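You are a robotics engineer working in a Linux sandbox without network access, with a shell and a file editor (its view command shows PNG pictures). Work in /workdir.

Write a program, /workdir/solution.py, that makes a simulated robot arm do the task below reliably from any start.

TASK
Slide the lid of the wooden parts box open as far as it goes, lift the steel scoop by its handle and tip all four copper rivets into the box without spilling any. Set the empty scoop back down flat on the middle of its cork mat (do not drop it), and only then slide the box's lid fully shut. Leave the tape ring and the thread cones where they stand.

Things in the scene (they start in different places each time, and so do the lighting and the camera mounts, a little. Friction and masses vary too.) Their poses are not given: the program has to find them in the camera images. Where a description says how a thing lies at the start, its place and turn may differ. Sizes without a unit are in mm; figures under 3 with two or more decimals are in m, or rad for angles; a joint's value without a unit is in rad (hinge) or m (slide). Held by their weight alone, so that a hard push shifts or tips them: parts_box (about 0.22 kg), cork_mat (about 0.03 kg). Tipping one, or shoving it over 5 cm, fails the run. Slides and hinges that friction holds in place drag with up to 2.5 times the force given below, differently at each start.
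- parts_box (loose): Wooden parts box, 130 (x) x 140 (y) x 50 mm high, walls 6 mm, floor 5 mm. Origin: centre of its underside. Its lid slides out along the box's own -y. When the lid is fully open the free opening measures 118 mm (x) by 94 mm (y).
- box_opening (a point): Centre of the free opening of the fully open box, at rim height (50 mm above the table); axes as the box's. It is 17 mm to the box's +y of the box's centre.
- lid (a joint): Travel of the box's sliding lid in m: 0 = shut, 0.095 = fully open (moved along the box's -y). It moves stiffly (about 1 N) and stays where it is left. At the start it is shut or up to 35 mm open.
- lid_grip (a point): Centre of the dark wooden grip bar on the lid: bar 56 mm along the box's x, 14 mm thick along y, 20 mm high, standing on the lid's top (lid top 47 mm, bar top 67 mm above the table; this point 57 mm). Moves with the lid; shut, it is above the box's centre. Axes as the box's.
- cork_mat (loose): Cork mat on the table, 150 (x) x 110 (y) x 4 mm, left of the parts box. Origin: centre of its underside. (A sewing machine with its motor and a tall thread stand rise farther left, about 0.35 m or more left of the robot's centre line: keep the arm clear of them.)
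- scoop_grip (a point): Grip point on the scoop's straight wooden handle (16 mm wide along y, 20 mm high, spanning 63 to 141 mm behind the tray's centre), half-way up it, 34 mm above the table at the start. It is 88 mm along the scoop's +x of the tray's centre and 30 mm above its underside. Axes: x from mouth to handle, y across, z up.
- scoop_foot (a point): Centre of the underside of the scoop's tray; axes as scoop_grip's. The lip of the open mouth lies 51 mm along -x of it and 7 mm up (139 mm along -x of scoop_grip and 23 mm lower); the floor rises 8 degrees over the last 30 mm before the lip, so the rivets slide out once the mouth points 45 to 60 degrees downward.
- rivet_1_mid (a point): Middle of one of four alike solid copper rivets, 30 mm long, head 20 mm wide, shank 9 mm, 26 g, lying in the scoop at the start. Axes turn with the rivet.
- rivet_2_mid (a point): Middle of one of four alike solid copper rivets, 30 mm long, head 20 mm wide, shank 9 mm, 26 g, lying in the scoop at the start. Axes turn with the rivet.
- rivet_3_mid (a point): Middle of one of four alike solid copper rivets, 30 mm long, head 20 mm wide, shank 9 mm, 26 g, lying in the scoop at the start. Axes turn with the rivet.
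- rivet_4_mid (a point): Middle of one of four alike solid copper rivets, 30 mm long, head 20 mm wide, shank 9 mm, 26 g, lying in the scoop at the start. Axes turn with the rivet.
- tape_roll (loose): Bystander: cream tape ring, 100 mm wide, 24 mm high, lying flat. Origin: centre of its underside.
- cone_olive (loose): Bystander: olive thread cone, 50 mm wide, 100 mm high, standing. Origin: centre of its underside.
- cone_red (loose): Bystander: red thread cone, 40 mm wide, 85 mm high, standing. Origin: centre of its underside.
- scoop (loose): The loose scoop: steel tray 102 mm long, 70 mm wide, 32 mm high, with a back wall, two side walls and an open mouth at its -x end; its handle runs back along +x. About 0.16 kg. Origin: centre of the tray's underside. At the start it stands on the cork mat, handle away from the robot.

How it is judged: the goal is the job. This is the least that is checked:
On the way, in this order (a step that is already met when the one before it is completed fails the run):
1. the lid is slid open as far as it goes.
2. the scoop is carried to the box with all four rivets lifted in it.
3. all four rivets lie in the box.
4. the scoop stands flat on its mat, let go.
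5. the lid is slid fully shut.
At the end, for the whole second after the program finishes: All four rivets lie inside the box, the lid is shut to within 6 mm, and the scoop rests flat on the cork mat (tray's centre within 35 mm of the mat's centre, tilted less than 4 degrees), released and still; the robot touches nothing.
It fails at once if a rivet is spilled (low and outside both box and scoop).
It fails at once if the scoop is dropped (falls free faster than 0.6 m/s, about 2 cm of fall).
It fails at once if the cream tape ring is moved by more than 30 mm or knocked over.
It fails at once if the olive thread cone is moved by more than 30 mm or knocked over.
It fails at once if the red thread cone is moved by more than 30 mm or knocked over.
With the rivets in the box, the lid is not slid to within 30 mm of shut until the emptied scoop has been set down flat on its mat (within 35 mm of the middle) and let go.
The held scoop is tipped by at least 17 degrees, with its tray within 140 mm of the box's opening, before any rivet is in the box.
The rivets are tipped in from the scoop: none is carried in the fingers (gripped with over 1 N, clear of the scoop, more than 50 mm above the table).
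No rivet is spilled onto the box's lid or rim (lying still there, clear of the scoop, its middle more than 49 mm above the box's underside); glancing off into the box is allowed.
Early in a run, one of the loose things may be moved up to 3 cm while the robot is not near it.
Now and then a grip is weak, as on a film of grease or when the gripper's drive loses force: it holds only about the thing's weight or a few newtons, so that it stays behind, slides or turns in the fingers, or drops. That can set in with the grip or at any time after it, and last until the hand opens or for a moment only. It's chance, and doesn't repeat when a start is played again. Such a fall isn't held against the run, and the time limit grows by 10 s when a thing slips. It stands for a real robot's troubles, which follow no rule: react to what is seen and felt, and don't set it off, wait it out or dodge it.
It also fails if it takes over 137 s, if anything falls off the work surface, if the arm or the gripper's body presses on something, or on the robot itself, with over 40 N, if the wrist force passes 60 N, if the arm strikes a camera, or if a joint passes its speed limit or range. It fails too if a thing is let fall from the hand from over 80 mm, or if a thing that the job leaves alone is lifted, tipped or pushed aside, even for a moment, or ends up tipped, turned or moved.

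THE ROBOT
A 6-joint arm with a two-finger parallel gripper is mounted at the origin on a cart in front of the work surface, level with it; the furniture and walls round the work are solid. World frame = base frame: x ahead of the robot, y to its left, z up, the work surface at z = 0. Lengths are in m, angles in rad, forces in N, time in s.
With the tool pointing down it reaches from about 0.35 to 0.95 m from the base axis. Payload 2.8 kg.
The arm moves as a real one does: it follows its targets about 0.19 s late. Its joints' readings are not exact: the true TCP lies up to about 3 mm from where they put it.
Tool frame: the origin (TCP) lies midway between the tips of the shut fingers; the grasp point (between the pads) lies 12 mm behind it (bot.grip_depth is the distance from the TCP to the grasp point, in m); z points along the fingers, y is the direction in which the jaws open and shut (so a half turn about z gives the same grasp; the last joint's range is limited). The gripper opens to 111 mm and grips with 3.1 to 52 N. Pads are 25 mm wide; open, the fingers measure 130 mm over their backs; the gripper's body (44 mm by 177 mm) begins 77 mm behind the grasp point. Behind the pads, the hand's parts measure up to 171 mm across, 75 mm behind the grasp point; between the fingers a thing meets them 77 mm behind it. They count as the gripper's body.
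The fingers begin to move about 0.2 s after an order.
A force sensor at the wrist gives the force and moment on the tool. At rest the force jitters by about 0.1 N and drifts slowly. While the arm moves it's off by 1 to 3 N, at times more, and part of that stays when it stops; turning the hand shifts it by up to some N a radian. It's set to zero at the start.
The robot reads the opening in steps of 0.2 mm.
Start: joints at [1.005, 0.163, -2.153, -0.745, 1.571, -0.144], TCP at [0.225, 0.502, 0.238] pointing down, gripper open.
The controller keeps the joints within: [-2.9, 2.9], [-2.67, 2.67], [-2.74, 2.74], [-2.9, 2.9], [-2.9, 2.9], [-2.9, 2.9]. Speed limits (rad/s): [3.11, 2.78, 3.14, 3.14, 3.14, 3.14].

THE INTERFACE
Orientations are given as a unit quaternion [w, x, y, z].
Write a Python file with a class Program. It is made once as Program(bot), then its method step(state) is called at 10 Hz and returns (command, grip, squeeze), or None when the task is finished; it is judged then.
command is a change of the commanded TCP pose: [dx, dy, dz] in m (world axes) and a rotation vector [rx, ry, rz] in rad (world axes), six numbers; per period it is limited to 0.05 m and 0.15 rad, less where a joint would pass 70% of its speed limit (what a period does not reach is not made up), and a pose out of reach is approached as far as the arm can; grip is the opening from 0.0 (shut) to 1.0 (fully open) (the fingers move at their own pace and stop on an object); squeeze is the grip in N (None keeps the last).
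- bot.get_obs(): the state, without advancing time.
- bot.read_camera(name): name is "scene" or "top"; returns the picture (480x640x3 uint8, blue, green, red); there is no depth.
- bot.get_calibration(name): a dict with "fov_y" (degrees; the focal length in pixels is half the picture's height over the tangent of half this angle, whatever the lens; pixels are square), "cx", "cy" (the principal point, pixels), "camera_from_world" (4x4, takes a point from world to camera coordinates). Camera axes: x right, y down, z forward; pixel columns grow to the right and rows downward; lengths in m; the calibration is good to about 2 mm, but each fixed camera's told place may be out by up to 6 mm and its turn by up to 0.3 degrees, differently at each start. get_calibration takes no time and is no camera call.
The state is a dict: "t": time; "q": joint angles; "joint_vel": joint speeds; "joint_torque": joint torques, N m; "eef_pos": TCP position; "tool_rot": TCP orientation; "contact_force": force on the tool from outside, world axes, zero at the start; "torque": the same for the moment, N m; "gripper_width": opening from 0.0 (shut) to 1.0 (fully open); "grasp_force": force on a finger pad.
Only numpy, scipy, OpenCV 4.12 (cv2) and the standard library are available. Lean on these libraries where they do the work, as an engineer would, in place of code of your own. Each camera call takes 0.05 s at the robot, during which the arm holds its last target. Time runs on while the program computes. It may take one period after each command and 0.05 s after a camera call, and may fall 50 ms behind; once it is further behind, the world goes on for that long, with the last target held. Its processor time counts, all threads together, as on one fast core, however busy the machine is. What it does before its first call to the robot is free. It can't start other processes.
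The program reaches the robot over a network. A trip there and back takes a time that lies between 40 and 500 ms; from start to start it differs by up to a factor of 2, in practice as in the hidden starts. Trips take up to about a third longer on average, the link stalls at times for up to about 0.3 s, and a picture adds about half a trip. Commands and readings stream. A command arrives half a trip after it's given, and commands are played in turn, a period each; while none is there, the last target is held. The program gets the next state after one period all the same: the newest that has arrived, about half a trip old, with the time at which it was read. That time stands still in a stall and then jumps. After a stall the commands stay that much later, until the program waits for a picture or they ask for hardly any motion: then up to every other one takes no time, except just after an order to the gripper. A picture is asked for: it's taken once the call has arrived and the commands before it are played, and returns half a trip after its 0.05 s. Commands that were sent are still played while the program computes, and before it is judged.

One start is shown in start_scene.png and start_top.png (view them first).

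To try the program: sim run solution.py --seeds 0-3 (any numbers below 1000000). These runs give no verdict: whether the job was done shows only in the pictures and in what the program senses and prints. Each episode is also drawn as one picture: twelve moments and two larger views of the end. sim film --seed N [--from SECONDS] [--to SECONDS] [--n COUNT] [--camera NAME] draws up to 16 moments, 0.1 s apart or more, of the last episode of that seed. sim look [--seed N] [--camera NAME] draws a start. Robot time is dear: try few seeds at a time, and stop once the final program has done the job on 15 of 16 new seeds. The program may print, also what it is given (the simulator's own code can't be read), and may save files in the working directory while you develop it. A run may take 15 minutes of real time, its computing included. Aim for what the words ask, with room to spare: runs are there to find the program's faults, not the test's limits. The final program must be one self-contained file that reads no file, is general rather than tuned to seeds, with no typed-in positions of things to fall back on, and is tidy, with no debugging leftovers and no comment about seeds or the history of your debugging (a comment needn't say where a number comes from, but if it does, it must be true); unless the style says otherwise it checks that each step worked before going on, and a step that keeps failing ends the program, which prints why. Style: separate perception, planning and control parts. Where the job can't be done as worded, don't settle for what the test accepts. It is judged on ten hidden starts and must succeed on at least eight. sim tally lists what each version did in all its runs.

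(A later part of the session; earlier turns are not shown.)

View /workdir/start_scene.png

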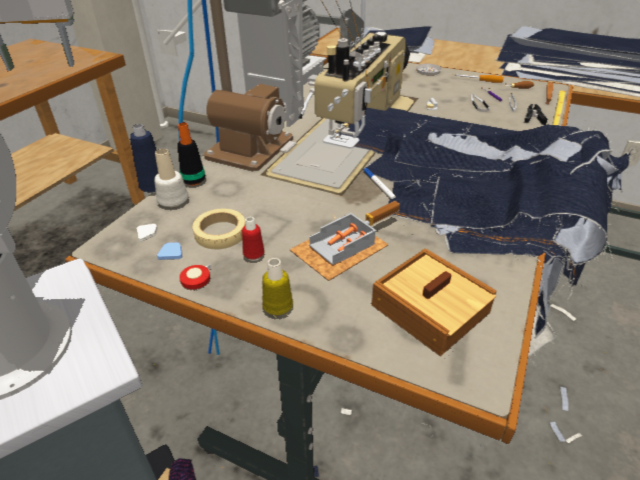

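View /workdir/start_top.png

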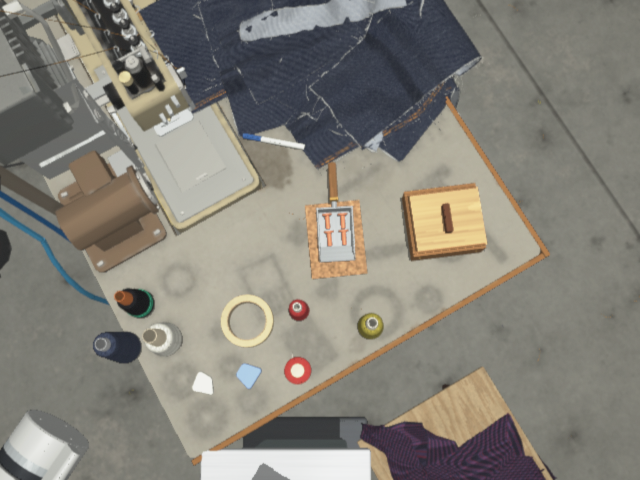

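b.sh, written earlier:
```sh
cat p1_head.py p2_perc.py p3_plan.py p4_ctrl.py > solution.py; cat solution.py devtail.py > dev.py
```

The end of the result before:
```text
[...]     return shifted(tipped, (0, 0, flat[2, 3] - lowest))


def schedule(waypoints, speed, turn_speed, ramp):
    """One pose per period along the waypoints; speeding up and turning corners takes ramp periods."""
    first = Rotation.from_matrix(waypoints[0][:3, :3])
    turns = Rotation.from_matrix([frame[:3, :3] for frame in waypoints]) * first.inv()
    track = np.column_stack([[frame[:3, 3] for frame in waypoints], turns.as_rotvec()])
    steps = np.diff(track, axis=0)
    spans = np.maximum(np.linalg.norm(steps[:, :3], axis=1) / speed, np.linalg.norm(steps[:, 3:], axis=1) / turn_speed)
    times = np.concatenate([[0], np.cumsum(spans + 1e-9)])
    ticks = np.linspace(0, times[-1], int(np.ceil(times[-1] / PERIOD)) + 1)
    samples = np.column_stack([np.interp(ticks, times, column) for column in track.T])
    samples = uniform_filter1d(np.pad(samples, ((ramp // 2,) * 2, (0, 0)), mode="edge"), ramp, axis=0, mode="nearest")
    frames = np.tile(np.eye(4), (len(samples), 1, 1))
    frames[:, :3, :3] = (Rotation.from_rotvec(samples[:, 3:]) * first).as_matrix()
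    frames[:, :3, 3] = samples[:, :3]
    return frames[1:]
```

```bash
cd /workdir && sh b.sh && wc -l solution.py && cat solution.py | sed -n 1,520p
```

```bash
cd /workdir && cat solution.py | sed -n '521,$p' | head -c 29000
```

```text
1215 solution.py
"""Open the parts box, tip the rivets in from the scoop, put the scoop back, shut the box.

Three parts: PERCEPTION fits block models of the things to the pictures, PLANNING turns
their poses into hand poses and routes, CONTROL plays those and checks every step.
Units are m, rad, N and s; poses are 4x4 matrices in the robot's base frame.
"""
from dataclasses import dataclass, replace
from itertools import product

import cv2
import numpy as np
from scipy.ndimage import map_coordinates, uniform_filter1d
from scipy.optimize import least_squares
from scipy.spatial.transform import Rotation

MM = 1e-3
DEG = np.pi / 180
PERIOD = 0.1


class Failure(Exception):
    """A step that cannot be completed; the message says why."""


def pose(position=(0, 0, 0), yaw=0.0, tilt=0.0, roll=0.0):
    """Pose turned by yaw about z; a positive tilt raises its +x axis."""
    cy, sy, ct, st, cr, sr = (f(a) for a in (yaw, tilt, roll) for f in (np.cos, np.sin))
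    frame = np.eye(4)
    frame[:3, :3] = (np.array([[cy, -sy, 0], [sy, cy, 0], [0, 0, 1]])
                     @ np.array([[ct, 0, -st], [0, 1, 0], [st, 0, ct]])
                     @ np.array([[1, 0, 0], [0, cr, -sr], [0, sr, cr]]))
    frame[:3, 3] = position
    return frame


def transform(frame, points):
    return np.asarray(points) @ frame[:3, :3].T + frame[:3, 3]


def shifted(frame, offset):
    """The pose moved by an offset given in world axes."""
    return pose(offset) @ frame


def gap_between(a, b):
    """Distance and angle between two poses."""
    return (np.linalg.norm(a[:3, 3] - b[:3, 3]),
            Rotation.from_matrix(a[:3, :3] @ b[:3, :3].T).magnitude())


def yaw_of(frame):
    return np.arctan2(-frame[0, 1], frame[1, 1])


def tilt_of(frame):
    return np.arctan2(frame[2, 0], frame[2, 2])


# ======================================================================================
# THE THINGS
# ======================================================================================

LID_TRAVEL = 95 * MM
RIM_HEIGHT = 50 * MM
BACK_WALL = 64 * MM        # y of its inner face in the box's frame
OPENING_Y, OPENING_WIDTH = 17 * MM, 94 * MM
MAT_TOP = 4 * MM
LIP = np.array([-51, 0, 7]) * MM
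SCOOP_MASS, RIVETS_MASS = 0.16, 4 * 0.026

# Tint (see View) of each material above that of the bare table.
STEEL, PALE_WOOD, CORK, DARK_WOOD = -0.25, 0.5, 0.8, 1.0


@dataclass
class Block:
    """A cuboid in its thing's frame, given by its extents in mm."""
    x: tuple
    y: tuple
    z: tuple
    tint: float
    slides: bool = False

    def bounds(self, travel=0.0):
        """Lowest and highest corner; a sliding block is moved along -y by the travel."""
        return np.array([self.x, self.y, self.z]).T * MM - [0, travel * self.slides, 0]


BODY = [Block((-65, -59), (-70, 70), (0, 50), DARK_WOOD),
        Block((59, 65), (-70, 70), (0, 50), DARK_WOOD),
        Block((-59, -54), (-70, 70), (47, 50), DARK_WOOD),
        Block((54, 59), (-70, 70), (47, 50), DARK_WOOD),
        Block((-65, 65), (64, 70), (0, 50), DARK_WOOD),
        Block((-65, 65), (-70, -64), (0, 42), DARK_WOOD),
        Block((-65, 65), (-70, 70), (0, 5), DARK_WOOD)]
LID = [Block((-58, 58), (-70, 64), (44, 47), PALE_WOOD, slides=True),
       Block((-28, 28), (-7, 7), (47, 67), DARK_WOOD, slides=True)]
BOX = BODY + LID
MAT = [Block((-75, 75), (-55, 55), (0, 4), CORK)]
SCOOP = [Block((-21, 51), (-35, 35), (0, 32), STEEL),
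         Block((-51, -21), (-35, 35), (4, 7), STEEL),
         Block((-51, -21), (-35, -33), (4, 26), STEEL),
         Block((-51, -21), (33, 35), (4, 26), STEEL),
         Block((51, 63), (-5, 5), (24, 32), STEEL),
         Block((63, 141), (-8, 8), (20, 40), DARK_WOOD)]


@dataclass
class Thing:
    """A block model at a pose; quality is the share of its outline seen in the picture."""
    blocks: list
    frame: np.ndarray
    travel: float = 0.0
    quality: float = 0.0

    @property
    def place(self):
        return self.frame[:2, 3]


@dataclass
class Bystander:
    """An upright cylinder to keep clear of."""
    place: np.ndarray
    radius: float
    height: float


@dataclass
class Survey:
    """Everything on the table, as seen with the arm out of the way."""
    box: Thing
    mat: Thing
    scoop: Thing
    bystanders: list
    loaded: bool        # rivets lie in the scoop
    stray_copper: int   # copper-coloured pixels outside box and scoop

    @property
    def scoop_offset(self):
        return np.linalg.norm(self.scoop.place - self.mat.place)


def hand_model(frame, width):
    """The gripper, which hides parts of the things that it handles."""
    inner = width / MM / 2
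    return Thing([Block((-13, 13), (inner, inner + 10), (-88, 0), STEEL),
                  Block((-13, 13), (-inner - 10, -inner), (-88, 0), STEEL),
                  Block((-23, 23), (-89, 89), (-170, -88), STEEL)], frame)


def footprint_distance(thing, places):
    """Distance in plan from each place to a thing that stands flat (0 within it)."""
    local = transform(np.linalg.inv(thing.frame), np.column_stack([places, np.zeros(len(places))]))[:, :2]
    bounds = np.array([block.bounds(thing.travel)[:, :2] for block in thing.blocks])
    nearest = np.clip(local[:, None], bounds[:, 0], bounds[:, 1])
    return np.linalg.norm(local[:, None] - nearest, axis=2).min(axis=1)


# ======================================================================================
# PERCEPTION
# ======================================================================================

WORK_CENTRE, WORK_SIZE = np.array([0.55, -0.05]), (0.42, 0.75)   # the area that is searched


class View:
    """One picture with its calibration.

    Its tint, log(R * R / (G * B)), does not change in shadows: it is high on wood, cork
    and copper, and low on steel.
    """

    def __init__(self, image, calibration, offset=(0, 0, 0)):
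        self.image = image
        focal = image.shape[0] / 2 / np.tan(calibration["fov_y"] * DEG / 2)
        lens = np.array([[focal, 0, calibration["cx"]], [0, focal, calibration["cy"]], [0, 0, 1]])
        camera_from_world = calibration["camera_from_world"] @ np.linalg.inv(pose(offset))
        self.matrix = lens @ camera_from_world[:3]
        self.centre = np.linalg.inv(camera_from_world)[:3, 3]
        haze = np.float32(np.percentile(image[::4, ::4], 0.5))
        self.log = np.log(np.maximum(image.astype(np.float32) - haze, 0) + 20)
        # White balance: most of the work area is bare table.
        table = self.plan_view(self.log, pose((*WORK_CENTRE, 0)), (0.25, 0.6), 5 * MM)
        self.log -= np.median(table - table[..., 1:2], axis=(0, 1))
        self.tint = 2 * self.log[..., 2] - self.log[..., 1] - self.log[..., 0]

    def project(self, points):
        pixels = points @ self.matrix[:, :3].T + self.matrix[:, 3]
        return pixels[..., :2] / pixels[..., 2:]

    def rays(self, pixels):
        """Unit world directions through the pixels."""
        rays = np.column_stack([pixels, np.ones(len(pixels))]) @ np.linalg.inv(self.matrix[:, :3]).T
        return rays / np.linalg.norm(rays, axis=1, keepdims=True)

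    def tint_at(self, pixels):
        return map_coordinates(self.tint, [pixels[..., 1], pixels[..., 0]], order=1, mode="nearest")

    def covered(self, frame, x, y, z):
        """Mask of the pixels covered by a cuboid with these extents, in mm, in the frame."""
        corners = self.project(transform(frame, np.array(list(product(x, y, z))) * MM))
        hull = cv2.convexHull(corners.round().astype(np.int32))
        return cv2.fillConvexPoly(np.zeros(self.tint.shape, np.uint8), hull, 1) > 0

    def plan_view(self, layer, frame, size, cell):
        """An image layer resampled on the frame's xy plane: rows run along x, columns along y."""
        rows, columns = (int(round(side / cell)) for side in size)
        grid = np.array([[0, cell, -size[0] / 2], [cell, 0, -size[1] / 2], [0, 0, 0], [0, 0, 1]])
        return cv2.warpPerspective(layer, self.matrix @ frame @ grid, (columns, rows),
                                   flags=cv2.INTER_LINEAR | cv2.WARP_INVERSE_MAP)


def cast_rays(view, rays, things):
    """Distance to, and tint of, the first block on each ray (inf and 0 for the table)."""
    depth, tint = np.full(len(rays), np.inf), np.zeros(len(rays))
    for thing in things:
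        origin = transform(np.linalg.inv(thing.frame), view.centre)
        slopes = 1 / (rays @ thing.frame[:3, :3] + 1e-12).T
        for block in thing.blocks:
            low, high = (block.bounds(thing.travel) - origin)[..., None] * slopes
            enter, leave = np.minimum(low, high).max(axis=0), np.maximum(low, high).min(axis=0)
            hit = (enter < leave) & (enter < depth)
            depth[hit], tint[hit] = enter[hit], block.tint
    return depth, tint


class Outline:
    """Points on the visible edges of a thing across which the tint changes."""

    SPACING = 5 * MM

    def __init__(self, view, thing, others=()):
        points, tangents, slides = [], [], []
        for block, axis, i, j in product(thing.blocks, range(3), range(2), range(2)):
            bounds = block.bounds(thing.travel)
            count = int((bounds[1, axis] - bounds[0, axis]) / self.SPACING)
            if count < 2:
                continue
            edge = np.empty((count, 3))
            edge[:, axis] = np.linspace(*bounds[:, axis], count + 2)[1:-1]
            edge[:, axis - 1], edge[:, axis - 2] = bounds[i, axis - 1], bounds[j, axis - 2]
            points.append(edge)
            tangents += [np.eye(3)[axis]] * count
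            slides += [block.slides] * count
        points, slides = np.vstack(points), np.array(slides)
        world = transform(thing.frame, points)
        pixels = view.project(world)
        along = view.project(transform(thing.frame, points + MM * np.array(tangents))) - pixels
        normals = along[:, ::-1] * [1, -1] / np.linalg.norm(along, axis=1, keepdims=True)
        sides = np.vstack([pixels + 0.05 * normals, pixels - 0.05 * normals])
        depth, tint = (a.reshape(2, -1) for a in cast_rays(view, view.rays(sides), [thing, *others]))
        step = tint[0] - tint[1]
        seen = depth.max(axis=0) > np.linalg.norm(world - view.centre, axis=1) - 2 * MM
        keep = seen & (np.abs(step) > 0.15)
        self.view, self.normals, self.step = view, normals[keep], step[keep]
        self.slide = np.outer(slides[keep], [0, -1, 0])
        self.points = points[keep] - thing.travel * self.slide

    def pixels(self, frame, travel):
        return self.view.project(transform(frame, self.points + travel * self.slide))

    def rise(self, pixels, reach):
        """The picture's tint step across the pixels, as a share of the expected one."""
        side = reach * self.normals
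        rise = (self.view.tint_at(pixels + side) - self.view.tint_at(pixels - side)) / self.step
        # Steel lies between the tints of the table and of the cloth, so its step has either sign.
        return np.where(np.abs(self.step) <= -STEEL, np.abs(rise), rise)

    def agreement(self, frame, travel, reach=1.5):
        """Per point, from -1 to 1: how well the picture shows its edge."""
        return np.clip(self.rise(self.pixels(frame, travel), reach), -1, 1)

    def match(self, frame, travel, reach):
        """The picture's edge nearest each point, within a reach in pixels, and its weight."""
        pixels = self.pixels(frame, travel)
        offsets = np.arange(-reach, reach + 0.01, 0.25)
        rise = self.rise(pixels + offsets[:, None, None] * self.normals, 0.75).T
        best = np.argmax(rise * (1 - 0.4 * (offsets / reach) ** 2), axis=1)
        peak = np.clip(rise, 0, None) ** 2 * (np.abs(offsets - offsets[best, None]) <= 1) + 1e-9
        found = (peak * offsets).sum(axis=1) / peak.sum(axis=1)
        weight = np.clip(4 * rise[np.arange(len(best)), best] - 0.8, 0, 1)
        return pixels + found[:, None] * self.normals, weight


GOOD_FIT = 0.6   # least quality that is acted on
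FLAT = (0, 1, 5)
FLAT_AND_LID = (0, 1, 5, 6)
IN_HAND = (0, 2, 4)
FREE = (0, 1, 2, 3, 4, 5)


def refine(views, thing, freedoms, others=()):
    """Fit the thing's outline to the pictures.

    The freedoms index [shift x, y, z, turn x, y, z, lid travel], in the thing's own axes.
    """
    def moved(values):
        change = np.zeros(7)
        change[list(freedoms)] = values
        step = pose(change[:3] * MM, change[5] * DEG, -change[4] * DEG, change[3] * DEG)
        return thing.frame @ step, thing.travel + change[6] * MM

    def misfit(values):
        return np.concatenate([weight * ((outline.pixels(*moved(values)) - edge) * outline.normals).sum(axis=1)
                               for outline, (edge, weight) in zip(outlines, matches)] + [0.02 * values])

    for reach in (5, 3, 2):
        outlines = [Outline(view, thing, others) for view in views]
        matches = [outline.match(thing.frame, thing.travel, reach) for outline in outlines]
        fit = least_squares(misfit, np.zeros(len(freedoms)), loss="soft_l1", f_scale=0.4, max_nfev=8)
        thing = Thing(thing.blocks, *moved(fit.x))
    agreement = np.concatenate([outline.agreement(thing.frame, thing.travel) for outline in outlines])
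    thing.quality = np.mean(agreement > 0.3)
    return thing


def search_table(view, patches, height, centre, size):
    """Best place and turn of a pattern of coloured and grey rectangles on a level plane.

    Each patch is (x extent, y extent, weight) in mm; positive weights want wood or cork.
    """
    cell, half = 3 * MM, 52
    size = np.add(size, 2 * half * cell)
    plan = view.plan_view(view.tint, pose((*centre, height)), size, cell)
    plan = np.clip(plan / 0.35, -0.15, 1)
    pattern = np.zeros((2 * half + 1, 2 * half + 1), np.float32)
    for x, y, weight in patches:
        rows, columns = (slice(*np.round(np.array(side) * MM / cell + half + 0.5).astype(int)) for side in (x, y))
        pattern[rows, columns] += weight / pattern[rows, columns].size
    best = (-np.inf,)
    for yaw in np.arange(-45, 46, 5):
        turned = cv2.warpAffine(pattern, cv2.getRotationMatrix2D((half, half), yaw, 1), pattern.shape)
        _, score, _, (column, row) = cv2.minMaxLoc(cv2.matchTemplate(plan, turned, cv2.TM_CCORR))
        best = max(best, (score, row, column, yaw))
    return centre + (np.array(best[1:3]) + half) * cell - size / 2, best[3] * DEG


BOX_PATCHES = [((-66, 66), (-69, 69), 1), ((-66, -57), (-69, 69), 1), ((57, 66), (-69, 69), 1),
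               ((-66, 66), (63, 69), 1), ((-90, -78), (-69, 69), -1), ((66, 78), (-69, 69), -1),
               ((-66, 66), (72, 84), -1)]
MAT_PATCHES = [((-75, 75), (-54, -45), 1), ((-75, 75), (45, 54), 1), ((-75, -66), (-54, 54), 1),
               ((66, 75), (-54, 54), 1), ((-75, 75), (-66, -57), -1), ((-75, 75), (57, 66), -1),
               ((-87, -78), (-54, 54), -1), ((78, 87), (-54, 54), -1)]
SCOOP_PATCHES = [((66, 141), (-7, 7), 2), ((84, 141), (-21, -12), -1), ((84, 141), (12, 21), -1),
                 ((144, 153), (-9, 9), -0.5), ((-54, -24), (-33, 33), -1), ((-54, 51), (-36, -27), -1),
                 ((-54, 51), (27, 36), -1), ((42, 51), (-33, 33), -0.5)]


def best_guess(view, thing, guesses, others=()):
    """Of some (pose, lid travel) guesses close to the thing's own, the one that fits best."""
    outline = Outline(view, thing, others)
    frame, travel = max(guesses, key=lambda guess: outline.agreement(*guess, reach=2).sum())
    return Thing(thing.blocks, frame, travel)


def track_box(view, box, others=()):
    """The box, if its lid is about where expected; its body may have been dragged along y."""
    guesses = [(box.frame @ pose((0, drag, 0)), box.travel + drag + lag)
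               for drag, lag in product(np.arange(-33, 34, 3) * MM, np.arange(-9, 10, 3) * MM)]
    box = best_guess(view, box, [guess for guess in guesses if -3 * MM < guess[1] < LID_TRAVEL + 3 * MM], others)
    return refine([view], refine([view], box, FLAT, others), FLAT_AND_LID, others)


def search_area(earlier):
    """Round the thing's earlier place if there is one, or else the whole work area."""
    return (earlier.place, (0.12, 0.12)) if earlier else (WORK_CENTRE, WORK_SIZE)


def find_box(top, earlier=None):
    place, yaw = search_table(top, BOX_PATCHES, RIM_HEIGHT, *search_area(earlier))
    body = refine([top], Thing(BODY, pose((*place, 0), yaw)), FLAT)
    travels = [(body.frame, travel) for travel in np.arange(-2 * MM, LID_TRAVEL + 3 * MM, 2 * MM)]
    lid = best_guess(top, Thing(LID, body.frame, LID_TRAVEL / 2), travels, [body])
    return refine([top], Thing(BOX, body.frame, lid.travel), FLAT_AND_LID)


def find_mat(top, earlier=None):
    place, yaw = search_table(top, MAT_PATCHES, MAT_TOP, *search_area(earlier))
    return refine([top], Thing(MAT, pose((*place, 0), yaw)), FLAT)


def find_scoop(top, mat, box, centre, size):
    """The scoop standing on the mat or the table."""
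    place, yaw = search_table(top, SCOOP_PATCHES, 36 * MM, centre, size)
    height = np.interp(footprint_distance(mat, place[None])[0], [0, 35 * MM], [MAT_TOP, 0])
    return refine([top], Thing(SCOOP, pose((*place, height), yaw)), FLAT, [mat, box])


def find_fallen_scoop(top, scene, box):
    """The scoop with its mouth in the box and its handle or underside on the far wall."""
    def lying(x, y, z, yaw, tilt):
        return box.frame @ pose((x * MM, OPENING_Y + y * MM, z * MM), yaw * DEG, tilt * DEG) @ pose(-LIP), 0

    fits = []
    for height, tilt in ((28, 3), (15, 12), (28, 20), (15, 30), (15, 45)):
        guesses = [lying(x, y, height, yaw, tilt)
                   for x, y, yaw in product(range(-60, 21, 6), range(-18, 19, 6), range(-16, 17, 4))]
        guess = best_guess(top, Thing(SCOOP, lying(-40, 0, height, 0, tilt)[0]), guesses, [box])
        fits.append(refine([top, scene], refine([top, scene], guess, FREE, [box]), FREE, [box]))
    return max(fits, key=lambda fit: fit.quality)


def track_held_scoop(view, expected, pivot, others):
    """The scoop in the fingers; it may have swung about the pivot, or slid along its handle."""
    scoop = refine([view], Thing(SCOOP, expected), IN_HAND, others)
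    if scoop.quality > 0.75:
        return scoop
    swings = []
    for swing in np.arange(-12, 85, 4) * DEG:
        swung = expected @ pose(pivot, tilt=swing) @ pose(-pivot)
        slides = [(swung @ pose((-x * MM, 0, z * MM)), 0) for x in range(-5, 50, 5) for z in (-8, -4, 0, 4)]
        guess = best_guess(view, Thing(SCOOP, swung), slides, others)
        swings.append((Outline(view, guess, others).agreement(guess.frame, 0, reach=2).mean(), guess))
    swings.sort(key=lambda swing: -swing[0])
    fits = [refine([view], guess, IN_HAND, others) for _, guess in swings[:3]]
    return max([scoop, *fits], key=lambda fit: fit.quality)


def holds_rivets(view, scoop):
    """Whether anything but steel shows on the tray's floor."""
    return np.count_nonzero(view.tint[view.covered(scoop.frame, (-45, 45), (-27, 27), (6, 14))] > 0.5) > 15


def holds_steel(top, box):
    """Whether the scoop's tray shows in the box's opening."""
    return np.mean(top.tint[top.covered(box.frame, (-50, 50), (-25, 60), (49, 50))] < 0) > 0.08


def count_stray_copper(top, box, mat, scoop, bystanders):
    """Copper-coloured pixels on the lid, the rim, the mat and the table round them."""
    blue, green, red = cv2.split(top.log)
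    copper = ((red + blue - 2 * green > 0.1) & (top.tint > 0.4)).astype(np.uint8)
    copper = cv2.morphologyEx(copper, cv2.MORPH_OPEN, np.ones((3, 3), np.uint8)) > 0
    opening = top.covered(box.frame, (-59, 59), ((BACK_WALL - box.travel) / MM, BACK_WALL / MM), (49, 50))
    allowed = (opening | top.covered(scoop.frame, (-55, 146), (-38, 38), (0, 40))
               | top.covered(box.frame @ pose((0, -box.travel, 0)), (-34, 34), (-13, 13), (47, 67))
               | top.covered(pose((*bystanders[0].place, 0)), (-32, 32), (-32, 32), (0, 85)))
    nearby = top.covered(pose((*(box.place + mat.place) / 2, 0)), (-130, 130), (-260, 230), (0, 1))
    return np.count_nonzero(copper & nearby & ~allowed)


def find_bystanders(top, box, mat):
    """The red cone, the olive cone and the tape ring; from above, each is a ring of its own colour."""
    cell, plane = 3 * MM, pose((*WORK_CENTRE, 25 * MM))
    blue, green, red = cv2.split(top.plan_view(top.log, plane, WORK_SIZE, cell))
    cells = WORK_CENTRE - np.array(WORK_SIZE) / 2 + np.indices(red.shape).reshape(2, -1).T * cell
    free = (footprint_distance(box, cells) > 6 * MM) & (footprint_distance(mat, cells) > 0)
    radii = np.hypot(*np.mgrid[-20:21, -20:21]) * cell / MM
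    found = []
    for colour, full, inner, outer, height in ((red + blue - 2 * green, 0.8, 8, 20, 85),      # red
                                               (2 * green - red - blue, 0.5, 10, 25, 100),    # olive
                                               (green - blue, 0.15, 40, 50, 24)):             # cream
        band, beside = (radii > inner) & (radii < outer), (radii > outer + 4) & (radii < outer + 10)
        ring = (band / band.sum() - beside / beside.sum()).astype(np.float32)
        layer = np.clip(colour, 0, full) * free.reshape(red.shape)
        place = cells[np.argmax(cv2.filter2D(layer, -1, ring, borderType=cv2.BORDER_CONSTANT))]
        found.append(Bystander(place, outer * MM, height * MM))
        free &= np.linalg.norm(cells - place, axis=1) > (outer + 4) * MM
    return found


def unmoved(seen, thing):
    distance, angle = gap_between(seen.frame, thing.frame)
    return seen.quality > GOOD_FIT and distance < 7 * MM and angle < 3 * DEG


class Eyes:
    """Both cameras, with the offsets that bring them into line with the robot."""

    def __init__(self, bot):
        self.bot = bot
        self.offsets = {"top": np.zeros(3), "scene": np.zeros(3)}

    def view(self, name):
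        return View(self.bot.read_camera(name), self.bot.get_calibration(name), self.offsets[name])

    def reconcile(self):
        """Split the cameras' disagreement on the box between them; False if it moved meanwhile."""
        first, scene, second = self.view("top"), self.view("scene"), self.view("top")
        above = find_box(first)
        again = refine([second], above, FLAT)
        aside = track_box(scene, refine([scene], above, FLAT))
        if (min(above.quality, again.quality, aside.quality) < GOOD_FIT
                or gap_between(above.frame, again.frame)[0] > 1.5 * MM):
            return False
        disagreement = aside.frame[:3, 3] - above.frame[:3, 3]
        self.offsets["top"] += disagreement / 2
        self.offsets["scene"] -= disagreement / 2
        return True

    def anchor(self, box, seen_y, hand):
        """Correct both cameras, given that the hand is centred on seen_y along the box's y."""
        axis = box.frame[:3, 1]
        error = axis * (axis @ (hand[:3, 3] - box.frame[:3, 3]) - seen_y)
        for offset in self.offsets.values():
            offset += error
        return replace(box, frame=shifted(box.frame, error))

    def survey(self, earlier):
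        """A Survey, or None if something is not seen well enough."""
        top = self.view("top")
        box, mat = find_box(top, earlier and earlier.box), find_mat(top, earlier and earlier.mat)
        scoop = find_scoop(top, mat, box, *search_area(mat))
        if scoop.quality < 0.85 and holds_steel(top, box):
            scoop = find_fallen_scoop(top, self.view("scene"), box)
        elif scoop.quality < 0.85:
            scoop = max(scoop, find_scoop(top, mat, box, WORK_CENTRE, WORK_SIZE), key=lambda fit: fit.quality)
        box, mat = refine([top], box, FLAT_AND_LID, [scoop]), refine([top], mat, FLAT, [scoop])
        if min(box.quality, mat.quality, scoop.quality) < GOOD_FIT:
            return None
        bystanders = find_bystanders(top, box, mat)
        return Survey(box, mat, scoop, bystanders, holds_rivets(top, scoop),
                      count_stray_copper(top, box, mat, scoop, bystanders))


# ======================================================================================
# PLANNING
# ======================================================================================
```

```text
DOWN = pose(roll=np.pi)                                  # the tool pointing down
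LOOKOUT = pose((0.34, 0.28, 0.2), yaw=0.6) @ DOWN        # out of the cameras' way
CLEAR_HEIGHT = 0.14                                      # finger tips above everything loose
HANDLE_GRIP = np.array([85, 0, 30]) * MM                 # in the scoop's frame
POUR_TILT = 66 * DEG
CARRY_HEIGHT = 18 * MM
LOAD_CLEARANCE = 15 * MM


def at_height(frame, height):
    return shifted(frame, (0, 0, height - frame[2, 3]))


def over_box(box, y, height):
    """The hand upright over the box's centre line, its jaws along the lid's track."""
    return box.frame @ pose((0, y, height)) @ DOWN


@dataclass
class LidGrip:
    """A way to pinch the lid: the TCP's place from the bar's centre line, and the hand's roll."""
    y: float
    z: float
    roll: float
    width: float
    opening: float

    def hand(self, box):
        return box.frame @ pose((0, self.y - box.travel, self.z), roll=self.roll) @ DOWN


BY_BAR = LidGrip(y=0, z=60 * MM, roll=0, width=14 * MM, opening=50 * MM)
# One finger on the bar and one on the lid's inner edge: pressing down then acts within the
# box's base even when the bar overhangs it, and so cannot tip the box.
BY_BAR_AND_EDGE = LidGrip(y=27.2 * MM, z=49.2 * MM, roll=-14 * DEG, width=74.4 * MM, opening=108 * MM)
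OVERHANG = 75 * MM   # lid travel up to which pressing on the bar alone is safe


def wrist_margin(hand):
    """How far the wrist joint stays from the arm's full stretch and from the cones' tops."""
    shoulder, side, reach, wrist_link, tool = 0.297, 0.079, 0.767, 0.219, 0.232
    axis = hand[:3, 2]
    flange = hand[:3, 3] - tool * axis
    heading = np.arctan2(flange[1], flange[0]) - np.arcsin(side / np.hypot(*flange[:2]))
    link = np.cross(axis, [-np.sin(heading), np.cos(heading), 0])
    joint = flange - wrist_link * link / np.linalg.norm(link)
    stretch = np.hypot(joint[:2] @ [np.cos(heading), np.sin(heading)], joint[2] - shoulder)
    return min(reach - stretch, joint[2] - 0.18)


def body_margin(hand, bystanders):
    """How far the underside of the gripper's body stays from the bystanders, beside or above them."""
    points = transform(hand, np.array(list(product((-22, 0, 22), range(-88, 89, 11), (-86,)))) * MM)
    return min(np.maximum(np.linalg.norm(points[:, :2] - other.place, axis=1) - other.radius,
                          points[:, 2] - other.height).min() for other in bystanders)


def pouring(box, tilt):
    """The scoop tipped about its lip, which stays just above the middle of the opening."""
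    lip_x = np.interp(tilt, [0, POUR_TILT], [0, 16 * MM])
    lip_z = RIM_HEIGHT + np.interp(tilt, [0, 30 * DEG], [LOAD_CLEARANCE + LIP[2], 9 * MM])
    return box.frame @ pose((lip_x, OPENING_Y, lip_z), tilt=tilt) @ pose(-LIP)


def tipping(box, scoop, tilt):
    """Scoop poses over the box from the present tilt to another."""
    return [pouring(box, angle) for angle in np.linspace(tilt_of(scoop), tilt, 23)]


def choose_grasp(survey, grip_depth):
    """The hand's pose in the scoop's frame.

    The hand leans back over the handle: upright, it would swing the arm's long wrist link
    down among the cones when the scoop is tipped.
    """
    grasps = [pose(HANDLE_GRIP, tilt=-lean * DEG) @ DOWN @ pose((0, 0, grip_depth)) for lean in range(15, 36, 5)]
    stations = [survey.scoop.frame, on_mat(survey.mat), pouring(survey.box, 0), pouring(survey.box, POUR_TILT)]

    def margin(grasp):
        hands = [station @ grasp for station in stations]
        return min(min(wrist_margin(hand), 3 * body_margin(hand, survey.bystanders)) for hand in hands)

    return max(grasps, key=margin)


def weight_moment(grasp, loaded):
    """The moment at the wrist sensor, about the jaws' axis, of the scoop held level."""
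    sensor_x = (grasp @ pose((0, 0, -0.2)))[0, 3]
    return 9.81 * (SCOOP_MASS + loaded * RIVETS_MASS) * (sensor_x - 22 * MM)


def lies_in_box(scoop, box):
    return footprint_distance(Thing(BODY, box.frame), transform(scoop, [LIP])[:, :2])[0] == 0


def on_mat(mat):
    return mat.frame @ pose((0, 0, MAT_TOP))


def carry_route(start, goal, survey):
    """Level scoop poses from above start to above goal, as low as the things in the way allow.

    The route bows round a cone where that is cheaper than passing over it.
    """
    share = np.linspace(0, 1, 41)
    outline = np.array([(x, y, 0) for x in np.linspace(-51, 51, 7) for y in (-35, 0, 35)]
                       + [(x, y, 0) for x in np.linspace(65, 141, 5) for y in (-18, 18)]) * MM
    yaws = yaw_of(start) + share * (yaw_of(goal) - yaw_of(start))
    line = start[:2, 3] + np.outer(share, goal[:2, 3] - start[:2, 3])
    routes = []
    for bow in np.arange(-0.06, 0.121, 0.02):
        places = line + np.outer(np.sqrt(4 * share * (1 - share)), [bow, 0])
        frames = [pose((*place, 0), yaw) for place, yaw in zip(places, yaws)]
        points = np.vstack([transform(frame, outline)[:, :2] for frame in frames])
        needed = np.where(footprint_distance(Thing(BODY, survey.box.frame), points) < 20 * MM,
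                          RIM_HEIGHT + LOAD_CLEARANCE, CARRY_HEIGHT)
        for other in survey.bystanders:
            near = np.linalg.norm(points - other.place, axis=1) < other.radius + 20 * MM
            needed[near] = np.maximum(needed[near], other.height + LOAD_CLEARANCE + 5 * MM)
        needed = needed.reshape(len(share), -1).max(axis=1)
        distances = np.linalg.norm(places[:, None] - places, axis=2)
        heights = (needed - 2 * distances).max(axis=1)
        cost = abs(bow) + 10 * max(heights.max() - RIM_HEIGHT - LOAD_CLEARANCE, 0)
        routes.append((cost, [at_height(frame, height) for frame, height in zip(frames, heights)]))
    return min(routes, key=lambda route: route[0])[1]


def way_to_ground(route, scoop):
    """The part of a carry route that leads from the scoop's pose to the nearest low stretch."""
    here = int(np.argmin([gap_between(frame, scoop)[0] for frame in route]))
    heights = np.array([frame[2, 3] for frame in route])
    low = np.flatnonzero(heights < heights.min() + MM)
    there = low[np.argmin(np.abs(low - here))]
    return route[here:there + 1] if there >= here else route[there:here + 1][::-1]


def resting_on_lip(flat, tilt):
    """The scoop tipped about its lip from a flat pose, still touching the ground."""
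    tipped = flat @ pose(LIP, tilt=tilt) @ pose(-LIP)
    lowest = transform(tipped, np.array([(-51, 0, 4), (-21, 0, 0)]) * MM)[:, 2].min()
    return shifted(tipped, (0, 0, flat[2, 3] - lowest))


def schedule(waypoints, speed, turn_speed, ramp):
    """One pose per period along the waypoints; speeding up and turning corners takes ramp periods."""
    first = Rotation.from_matrix(waypoints[0][:3, :3])
    turns = Rotation.from_matrix([frame[:3, :3] for frame in waypoints]) * first.inv()
    track = np.column_stack([[frame[:3, 3] for frame in waypoints], turns.as_rotvec()])
    steps = np.diff(track, axis=0)
    spans = np.maximum(np.linalg.norm(steps[:, :3], axis=1) / speed, np.linalg.norm(steps[:, 3:], axis=1) / turn_speed)
    times = np.concatenate([[0], np.cumsum(spans + 1e-9)])
    ticks = np.linspace(0, times[-1], int(np.ceil(times[-1] / PERIOD)) + 1)
    samples = np.column_stack([np.interp(ticks, times, column) for column in track.T])
    samples = uniform_filter1d(np.pad(samples, ((ramp // 2,) * 2, (0, 0)), mode="edge"), ramp, axis=0, mode="nearest")
    frames = np.tile(np.eye(4), (len(samples), 1, 1))
    frames[:, :3, :3] = (Rotation.from_rotvec(samples[:, 3:]) * first).as_matrix()
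    frames[:, :3, 3] = samples[:, :3]
    return frames[1:]


# ======================================================================================
# CONTROL
# Motions are generators that yield once per period.
# ======================================================================================

FULL_OPENING = 111 * MM
FINGERS = 14 * MM          # both finger tips' thickness together
FINGER_GAP = 36 * MM       # lid travel from which they fit into the gap with room to spare
APPROACH_OPENING = 50 * MM


class Blocked(Exception):
    """The hand has met something that it should not have."""


class Slipped(Exception):
    """The scoop has moved in the fingers."""


class Dropped(Exception):
    """The scoop has left the fingers."""


class Arm:
    """Streams targets to the robot and reads its senses."""

    def __init__(self):
        self.state = self.hand = self.target = self.sent = None
        self.opening, self.squeeze = APPROACH_OPENING, 20.0

    def sense(self, state):
        self.state = state
        self.hand = pose(state["eef_pos"])
        self.hand[:3, :3] = Rotation.from_quat(np.roll(state["tool_rot"], -1)).as_matrix()
        if self.sent is None:
            self.target = self.sent = self.hand

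    def command(self):
        turn = Rotation.from_matrix(self.target[:3, :3] @ self.sent[:3, :3].T).as_rotvec()
        change = np.concatenate([self.target[:3, 3] - self.sent[:3, 3], turn])
        self.sent = self.target
        return change, self.opening / FULL_OPENING, self.squeeze

    @property
    def width(self):
        return self.state["gripper_width"] * FULL_OPENING

    @property
    def model(self):
        return hand_model(self.target, self.width)

    @property
    def force(self):
        return np.asarray(self.state["contact_force"])

    @property
    def moment(self):
        """The wrist's moment about the axis on which the jaws shut."""
        return self.state["torque"] @ self.hand[:3, 1]

    def wait(self, periods):
        for _ in range(periods):
            yield

    def move(self, waypoints, speed=0.35, turn_speed=0.8, ramp=7, limit=None, watch=None):
        """Pass through the waypoints; raises Blocked above a force limit, and calls watch each period."""
        for self.target in schedule([self.target, *waypoints], speed, turn_speed, ramp):
            yield
            self.guard(limit, watch)

    def guard(self, limit, watch):
        if limit and np.linalg.norm(self.force) > limit:
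            raise Blocked
        if watch:
            watch()

    def settle(self, limit=None, watch=None):
        """Wait until the arm, which lags its targets, is seen to stand still; True if on target."""
        still, last_time = 0, self.state["t"]
        for _ in range(30):
            yield
            self.guard(limit, watch)
            if self.state["t"] == last_time:
                continue
            last_time = self.state["t"]
            still = still + 1 if np.abs(self.state["joint_vel"]).max() < 0.03 else 0
            distance, angle = gap_between(self.hand, self.target)
            if still and distance < 2 * MM and angle < 0.5 * DEG:
                return True
            if still >= 12:
                break
        return False

    def reach(self, waypoints, **options):
        """Move through free space and make sure of having arrived."""
        yield from self.move(waypoints, **options)
        for _ in range(3):
            if (yield from self.settle(options.get("limit"), options.get("watch"))):
                return
            self.target = self.sent = self.hand
            yield from self.move(waypoints[-1:], **options)
        raise Failure("the arm does not reach its target")

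    def press(self, force, depth):
        """Advance along the fingers until the upward force has risen by so much, or the depth is used up."""
        step, start = 0.35 * MM, self.force[2]
        for _ in range(round(depth / step)):
            self.target = self.target @ pose((0, 0, step))
            yield
            if self.force[2] - start > force:
                return

    def release(self, gain=34 * MM):
        """Open the fingers by so much and wait for them."""
        self.opening = min(self.width + gain, FULL_OPENING)
        for _ in range(25):
            yield
            if self.width > self.opening - 6 * MM:
                return

    def ease(self):
        """Stop pressing downward."""
        self.target = at_height(self.target, max(self.target[2, 3], self.hand[2, 3]))

    def clamp(self, opening, squeeze, width):
        """Drive the fingers towards an opening; True if they come to bear at the expected width."""
        self.opening, self.squeeze = opening, squeeze
        for _ in range(20):
            yield
            if self.state["grasp_force"] > 0.7 * squeeze and abs(self.width - width) < 3 * MM:
                yield
                return True
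        return False

    def transit(self, goal):
        """Rise, then cross to a pose above the things."""
        risen = at_height(self.target, max(CLEAR_HEIGHT + 0.02, self.target[2, 3]))
        yield from self.move([risen, goal], speed=0.4)


def note(arm, text):
    print(f"{arm.state['t']:5.1f} s: {text}")


class Job:
    """The steps of the task; each is checked, and tried again if it has not worked."""

    ATTEMPTS = 4

    def __init__(self, bot, arm):
        self.arm, self.eyes, self.grip_depth = arm, Eyes(bot), bot.grip_depth
        self.survey = None
        self.spread_at = None          # the hand's pose when the lid met its stop
        self.grasp = self.tare = None  # kept from the last pick-up, should the scoop fall
        self.copper_before = 0

    def run(self):
        if not any(self.eyes.reconcile() for _ in range(self.ATTEMPTS)):
            raise Failure("the box is not seen clearly")
        yield from self.look()
        yield from self.until(self.lid_is_open, self.open_lid, "the lid does not open fully")
        self.copper_before = self.survey.stray_copper
        yield from self.until(self.scoop_is_done, self.work_scoop, "the scoop is not back on its mat, empty")
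        yield from self.until(self.lid_is_shut, self.shut_lid, "the lid does not shut")
        note(self.arm, f"done: the lid is {self.survey.box.travel / MM:.1f} mm from shut, "
                       f"the empty scoop {self.survey.scoop_offset / MM:.1f} mm from the mat's middle")

    def until(self, done, step, complaint):
        for attempt in range(self.ATTEMPTS):
            try:
                yield from step(attempt)
            except Blocked:
                note(self.arm, "the hand met something")
                self.arm.ease()
                yield from self.arm.release(14 * MM)
                yield from self.look()
            if done():
                return
            note(self.arm, f"not yet: {complaint}")
        raise Failure(complaint)

    # ---- looking -----------------------------------------------------------------------

    def take_survey(self):
        for _ in range(self.ATTEMPTS):
            survey = self.eyes.survey(self.survey)
            if survey:
                self.survey = survey
                return
        raise Failure("the box, the mat or the scoop cannot be found")

    def look(self):
        yield from self.arm.transit(LOOKOUT)
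        yield from self.arm.wait(1)
        self.take_survey()

    def hover(self, hand_pose, *names):
        """Go above a pose planned from the survey, and survey again if the named things have moved."""
        for _ in range(self.ATTEMPTS):
            before, goal = self.survey, hand_pose(self.survey)
            yield from self.arm.transit(at_height(goal, CLEAR_HEIGHT))
            yield from self.arm.wait(2)
            view, others = self.eyes.view("scene"), [before.mat, self.arm.model]
            things = [getattr(before, name) for name in names]
            if all(unmoved(refine([view], thing, FLAT, others), thing) for thing in things):
                return goal
            note(self.arm, "something seems to have been moved")
            yield from self.look()
            if all(unmoved(getattr(self.survey, name), thing) for name, thing in zip(names, things)):
                goal = hand_pose(self.survey)
                yield from self.arm.transit(at_height(goal, CLEAR_HEIGHT))
                return goal
        raise Failure("the things do not stay in place")

    # ---- the lid -----------------------------------------------------------------------

    def lid_is_open(self):
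        return self.spread_at is not None and self.survey.box.travel > LID_TRAVEL - 5 * MM

    def lid_is_shut(self):
        return self.survey.box.travel < 3 * MM

    def open_lid(self, attempt):
        """Slide the lid until the fingers fit into the gap, then spread them in it."""
        yield from self.hover(lambda seen: BY_BAR.hand(seen.box), "box")
        box = self.survey.box
        if box.travel < FINGER_GAP:
            box = yield from self.slide_lid(box, BY_BAR, FINGER_GAP, 10 * MM, attempt)
        if box:
            yield from self.spread_lid(box)
        yield from self.look()
        if self.lid_is_open():
            self.eyes.anchor(self.survey.box, OPENING_Y, self.spread_at)
            self.take_survey()

    def shut_lid(self, attempt):
        box = self.survey.box
        yield from self.arm.transit(at_height(BY_BAR.hand(box), CLEAR_HEIGHT))
        if box.travel > OVERHANG:
            box = yield from self.slide_lid(box, BY_BAR_AND_EDGE, OVERHANG, -14 * MM, attempt)
        if box:
            yield from self.slide_lid(box, BY_BAR, 3 * MM, -5.5 * MM, attempt)
        yield from self.look()

    def descend(self, goal, opening, limit):
        """Lift the fingers just clear of the box, set them, and bring them down to a pose."""
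        arm, above = self.arm, 95 * MM
        if arm.target[2, 3] < above:
            yield from arm.move([at_height(arm.target, above)], speed=0.15, ramp=3)
        arm.opening = opening
        yield from arm.move([at_height(goal, above)], speed=0.2, ramp=5)
        yield from arm.move([goal], speed=0.08, ramp=3, limit=limit)

    def slide_lid(self, box, grip, mark, beyond, attempt):
        """Slide the lid past a mark, in stages; returns the box as last seen, or None on failing.

        The lid may drag harder than the box does on the table, so the box is held down.
        The pads pinch lightly and sink along the lid's faces all the way: their friction
        gives a steady downward force, which a rigid grip on this stiff arm would not.
        """
        arm = self.arm
        start, forward = grip.hand(box), -np.sign(beyond) * box.frame[:3, 1]
        # Arriving along the track takes up the joints' slack before anything is gripped.
        yield from self.descend(shifted(start, -10 * MM * forward), grip.opening, limit=15)
        yield from arm.reach([start], speed=0.03, ramp=3, limit=15)
        done = False
        if (yield from arm.clamp(0, 11 + 1.5 * attempt, grip.width)):
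            if self.spread_at is None:
                box = track_box(self.eyes.view("scene"), box, [arm.model])
                box = self.eyes.anchor(box, grip.y - box.travel, arm.hand)
            yield from arm.press(4, 5.5 * MM)
            for sink in np.array([2, 1.2, 1, 0.5]) * MM:
                box = yield from self.slide_stage(box, mark + beyond, sink)
                done = box is not None and (box.travel - mark) * beyond > 0
                if done or box is None:
                    break
        arm.ease()
        yield from arm.release(20 * MM)
        return box if done else None

    def slide_stage(self, box, goal, sink):
        """Move the pinched lid one stage towards a travel; returns the box, or None if it did not stay."""
        arm = self.arm
        step = np.clip(goal - box.travel, -31 * MM, 31 * MM)
        stroke = -step * box.frame[:3, 1]
        path = [shifted(arm.target, share * stroke) @ pose((0, 0, depth * sink))
                for share, depth in ((0.35, 0.6), (1, 1))]
        yield from arm.move(path, speed=0.027, ramp=3, limit=42)
        yield from arm.wait(4)
        expected = replace(box, travel=np.clip(box.travel + step, 0, LID_TRAVEL))
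        seen = track_box(self.eyes.view("scene"), expected, [arm.model])
        if seen.quality < GOOD_FIT:
            return None
        dragged = seen.frame[:3, 3] - box.frame[:3, 3]
        distance = np.linalg.norm(dragged)
        if distance < 12 * MM:
            return seen
        note(arm, "the box has moved with its lid; drawing it back")
        arm.squeeze = 4
        back = (0, 0, MM) - dragged * (distance + 5 * MM) / distance
        yield from arm.move([shifted(arm.target, back)], speed=0.03, ramp=3)
        return None

    def spread_lid(self, box):
        """Push the lid away from the back wall with the fingers' backs, which leaves the box be."""
        arm, depth, slack = self.arm, 35 * MM, 6 * MM
        gap = min(box.travel, OPENING_WIDTH)
        yield from self.descend(over_box(box, BACK_WALL - gap / 2, depth), 0, limit=10)
        yield from arm.settle(limit=10)
        arm.opening, arm.squeeze = gap - FINGERS - slack, 12
        yield from arm.wait(2)
        for arm.target in schedule([arm.target, over_box(box, OPENING_Y, depth)], 0.018, 1, 3):
            centre = transform(np.linalg.inv(box.frame), arm.target[:3, 3])[1]
            arm.opening = 2 * (BACK_WALL - centre) - FINGERS - slack
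            yield
        yield from arm.settle()
        stalled = yield from arm.clamp(OPENING_WIDTH - FINGERS + 8 * MM, 12, OPENING_WIDTH - FINGERS)
        self.spread_at = arm.hand if stalled else None
        arm.opening = APPROACH_OPENING
        yield from arm.wait(4)

    # ---- the scoop ---------------------------------------------------------------------

    def scoop_is_done(self):
        survey = self.survey
        if survey.stray_copper > 1.5 * self.copper_before + 25:
            raise Failure("a rivet lies outside both box and scoop")
        return not survey.loaded and survey.scoop_offset < 20 * MM

    def work_scoop(self, attempt):
        """Pick the scoop up, empty it if it holds rivets, and put it on its mat."""
        arm = self.arm
        arm.opening = APPROACH_OPENING
        standing = not lies_in_box(self.survey.scoop.frame, self.survey.box)
        if standing:
            self.grasp = choose_grasp(self.survey, self.grip_depth)
        start = yield from self.hover(lambda seen: seen.scoop.frame @ self.grasp, "scoop", "box")
        yield from arm.reach([start], speed=0.12, ramp=5, limit=15)
        if standing:
            self.tare = arm.moment
        if (yield from arm.clamp(0, 50, width=16 * MM)):
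            try:
                yield from Hold(arm, self.eyes, self.survey, self.grasp, self.tare).deliver()
            except Dropped:
                note(arm, "the scoop has dropped out of the fingers")
        yield from arm.release()
        yield from self.look()


class Hold:
    """Handling of the scoop from the moment it is gripped until it stands again."""

    HINGE_SQUEEZE = 6   # bears the scoop's weight but lets it turn in the fingers

    def __init__(self, arm, eyes, survey, grasp, tare):
        self.arm, self.eyes, self.survey, self.grasp = arm, eyes, survey, grasp
        self.loaded = survey.loaded
        self.route = [survey.scoop.frame]
        self.tare = tare   # the empty hand's moment in the attitude that holds the scoop level
        self.full_moment = weight_moment(grasp, self.loaded)
        self.light_readings = set()

    @property
    def scoop(self):
        """Where the scoop is, if it has not moved in the fingers."""
        return self.arm.target @ np.linalg.inv(self.grasp)

    @property
    def borne(self):
        """The share of the level scoop's weight moment that the hand bears."""
        return (self.arm.moment - self.tare) / self.full_moment

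    def move(self, frames, **options):
        yield from self.arm.move([frame @ self.grasp for frame in frames], **options)

    def deliver(self):
        box, home = self.survey.box, on_mat(self.survey.mat)
        try:
            fallen = lies_in_box(self.scoop, box)
            yield from self.lift_out_of_box() if fallen else self.lift()
            if self.loaded and not fallen:
                yield from self.carry(pouring(box, 0))
            if self.loaded:
                self.check_seat((yield from self.pour()))
            if self.survey.loaded or fallen:
                yield from self.level()
            yield from self.carry(home)
            yield from self.set_down(home)
        except Slipped:
            note(self.arm, "the scoop has slipped")
            yield from self.recover()

    # ---- checks ------------------------------------------------------------------------

    def see(self):
        """The scoop as the scene camera sees it, and whether it holds rivets."""
        if self.arm.width < 8 * MM:
            raise Dropped
        view = self.eyes.view("scene")
        others = [self.survey.box, self.survey.mat, self.arm.model]
        seen = track_held_scoop(view, self.scoop, HANDLE_GRIP, others)
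        return seen, holds_rivets(view, seen)

    def check_seat(self, seen, tolerance=8 * DEG):
        change = np.linalg.inv(self.scoop) @ seen.frame
        slide = np.linalg.norm(transform(change, HANDLE_GRIP) - HANDLE_GRIP)
        if seen.quality > 0.5 and (abs(tilt_of(change)) > tolerance or slide > 18 * MM):
            raise Slipped

    def check_weight(self):
        """A scoop that swings down in the fingers takes most of its moment off the wrist."""
        if self.borne > 0.72:
            self.light_readings.clear()
        else:
            self.light_readings.add(self.arm.state["t"])
        if len(self.light_readings) > 1:
            raise Slipped

    def weigh(self):
        """At rest with the scoop level: check the hold, and note its moment for the next carry."""
        self.full_moment = weight_moment(self.grasp, self.loaded)
        readings = []
        for _ in range(3):
            yield
            readings.append(self.borne)
        if np.mean(readings) < 0.56:
            raise Slipped
        self.full_moment *= np.mean(readings)

    # ---- the regular course ------------------------------------------------------------

    def lift(self):
        yield from self.move([at_height(self.scoop, CARRY_HEIGHT)], speed=0.04, ramp=3)
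        yield from self.arm.settle()
        yield from self.weigh()
        self.check_seat(self.see()[0], 5 * DEG)

    def lift_out_of_box(self):
        above = pouring(self.survey.box, max(tilt_of(self.scoop), 0))
        raised = at_height(self.scoop, above[2, 3] + 10 * MM)
        yield from self.move([raised, above], speed=0.05, ramp=3)

    def carry(self, goal):
        self.route = carry_route(self.scoop, goal, self.survey)
        yield from self.move(self.route, speed=0.14, ramp=5, watch=self.check_weight)
        yield from self.arm.settle(watch=self.check_weight)

    def pour(self):
        """Tip the scoop, shaking it if rivets stay behind; returns it as last seen."""
        yield from self.move(tipping(self.survey.box, self.scoop, POUR_TILT), turn_speed=0.35, ramp=5)
        for shakes_left in (2, 1, 0):
            yield from self.arm.wait(6)
            seen, self.loaded = self.see()
            if not self.loaded or not shakes_left:
                return seen
            yield from self.move([self.scoop @ pose((10 * MM, 0, 0)), self.scoop] * 3, speed=0.06, ramp=1)

    def level(self):
        yield from self.move(tipping(self.survey.box, self.scoop, 0), turn_speed=0.6, ramp=5)
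        yield from self.arm.settle()
        self.loaded = False
        yield from self.weigh()
        self.check_seat(self.see()[0])

    def set_down(self, flat):
        """Lower the scoop in small steps until the ground takes its weight."""
        yield from self.move([shifted(flat, (0, 0, 6 * MM))], speed=0.04, ramp=3)
        for height in np.arange(1, -10, -1.5) * MM:
            yield from self.move([shifted(flat, (0, 0, height))], speed=0.012, ramp=3)
            yield from self.arm.wait(9)
            if self.borne < 0.4:
                return

    # ---- after a slip ------------------------------------------------------------------

    def recover(self):
        """Get the scoop standing again, so that it can be gripped afresh."""
        if self.arm.width < 8 * MM:
            raise Dropped
        box = self.survey.box
        # A loaded scoop counts as over the box where it slipped, an empty one where it stops.
        scoop = self.arm.hand @ np.linalg.inv(self.grasp) if self.loaded else self.scoop
        reach = 5 * MM if self.loaded else 40 * MM
        if footprint_distance(Thing(BODY, box.frame), transform(scoop, [(-30 * MM, 0, 0)])[:, :2])[0] > reach:
            yield from self.move(way_to_ground(self.route, self.scoop), speed=0.08, ramp=3)
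            on_cork = footprint_distance(self.survey.mat, self.scoop[None, :2, 3])[0] < 25 * MM
            self.arm.squeeze = self.HINGE_SQUEEZE
            yield from self.move([at_height(self.scoop, MAT_TOP * on_cork)], speed=0.03, ramp=3)
            yield from self.arm.settle()
            return
        if self.loaded and tilt_of(self.scoop) < 5 * DEG:
            yield from self.move([pouring(box, 0)], speed=0.06, ramp=3)
```

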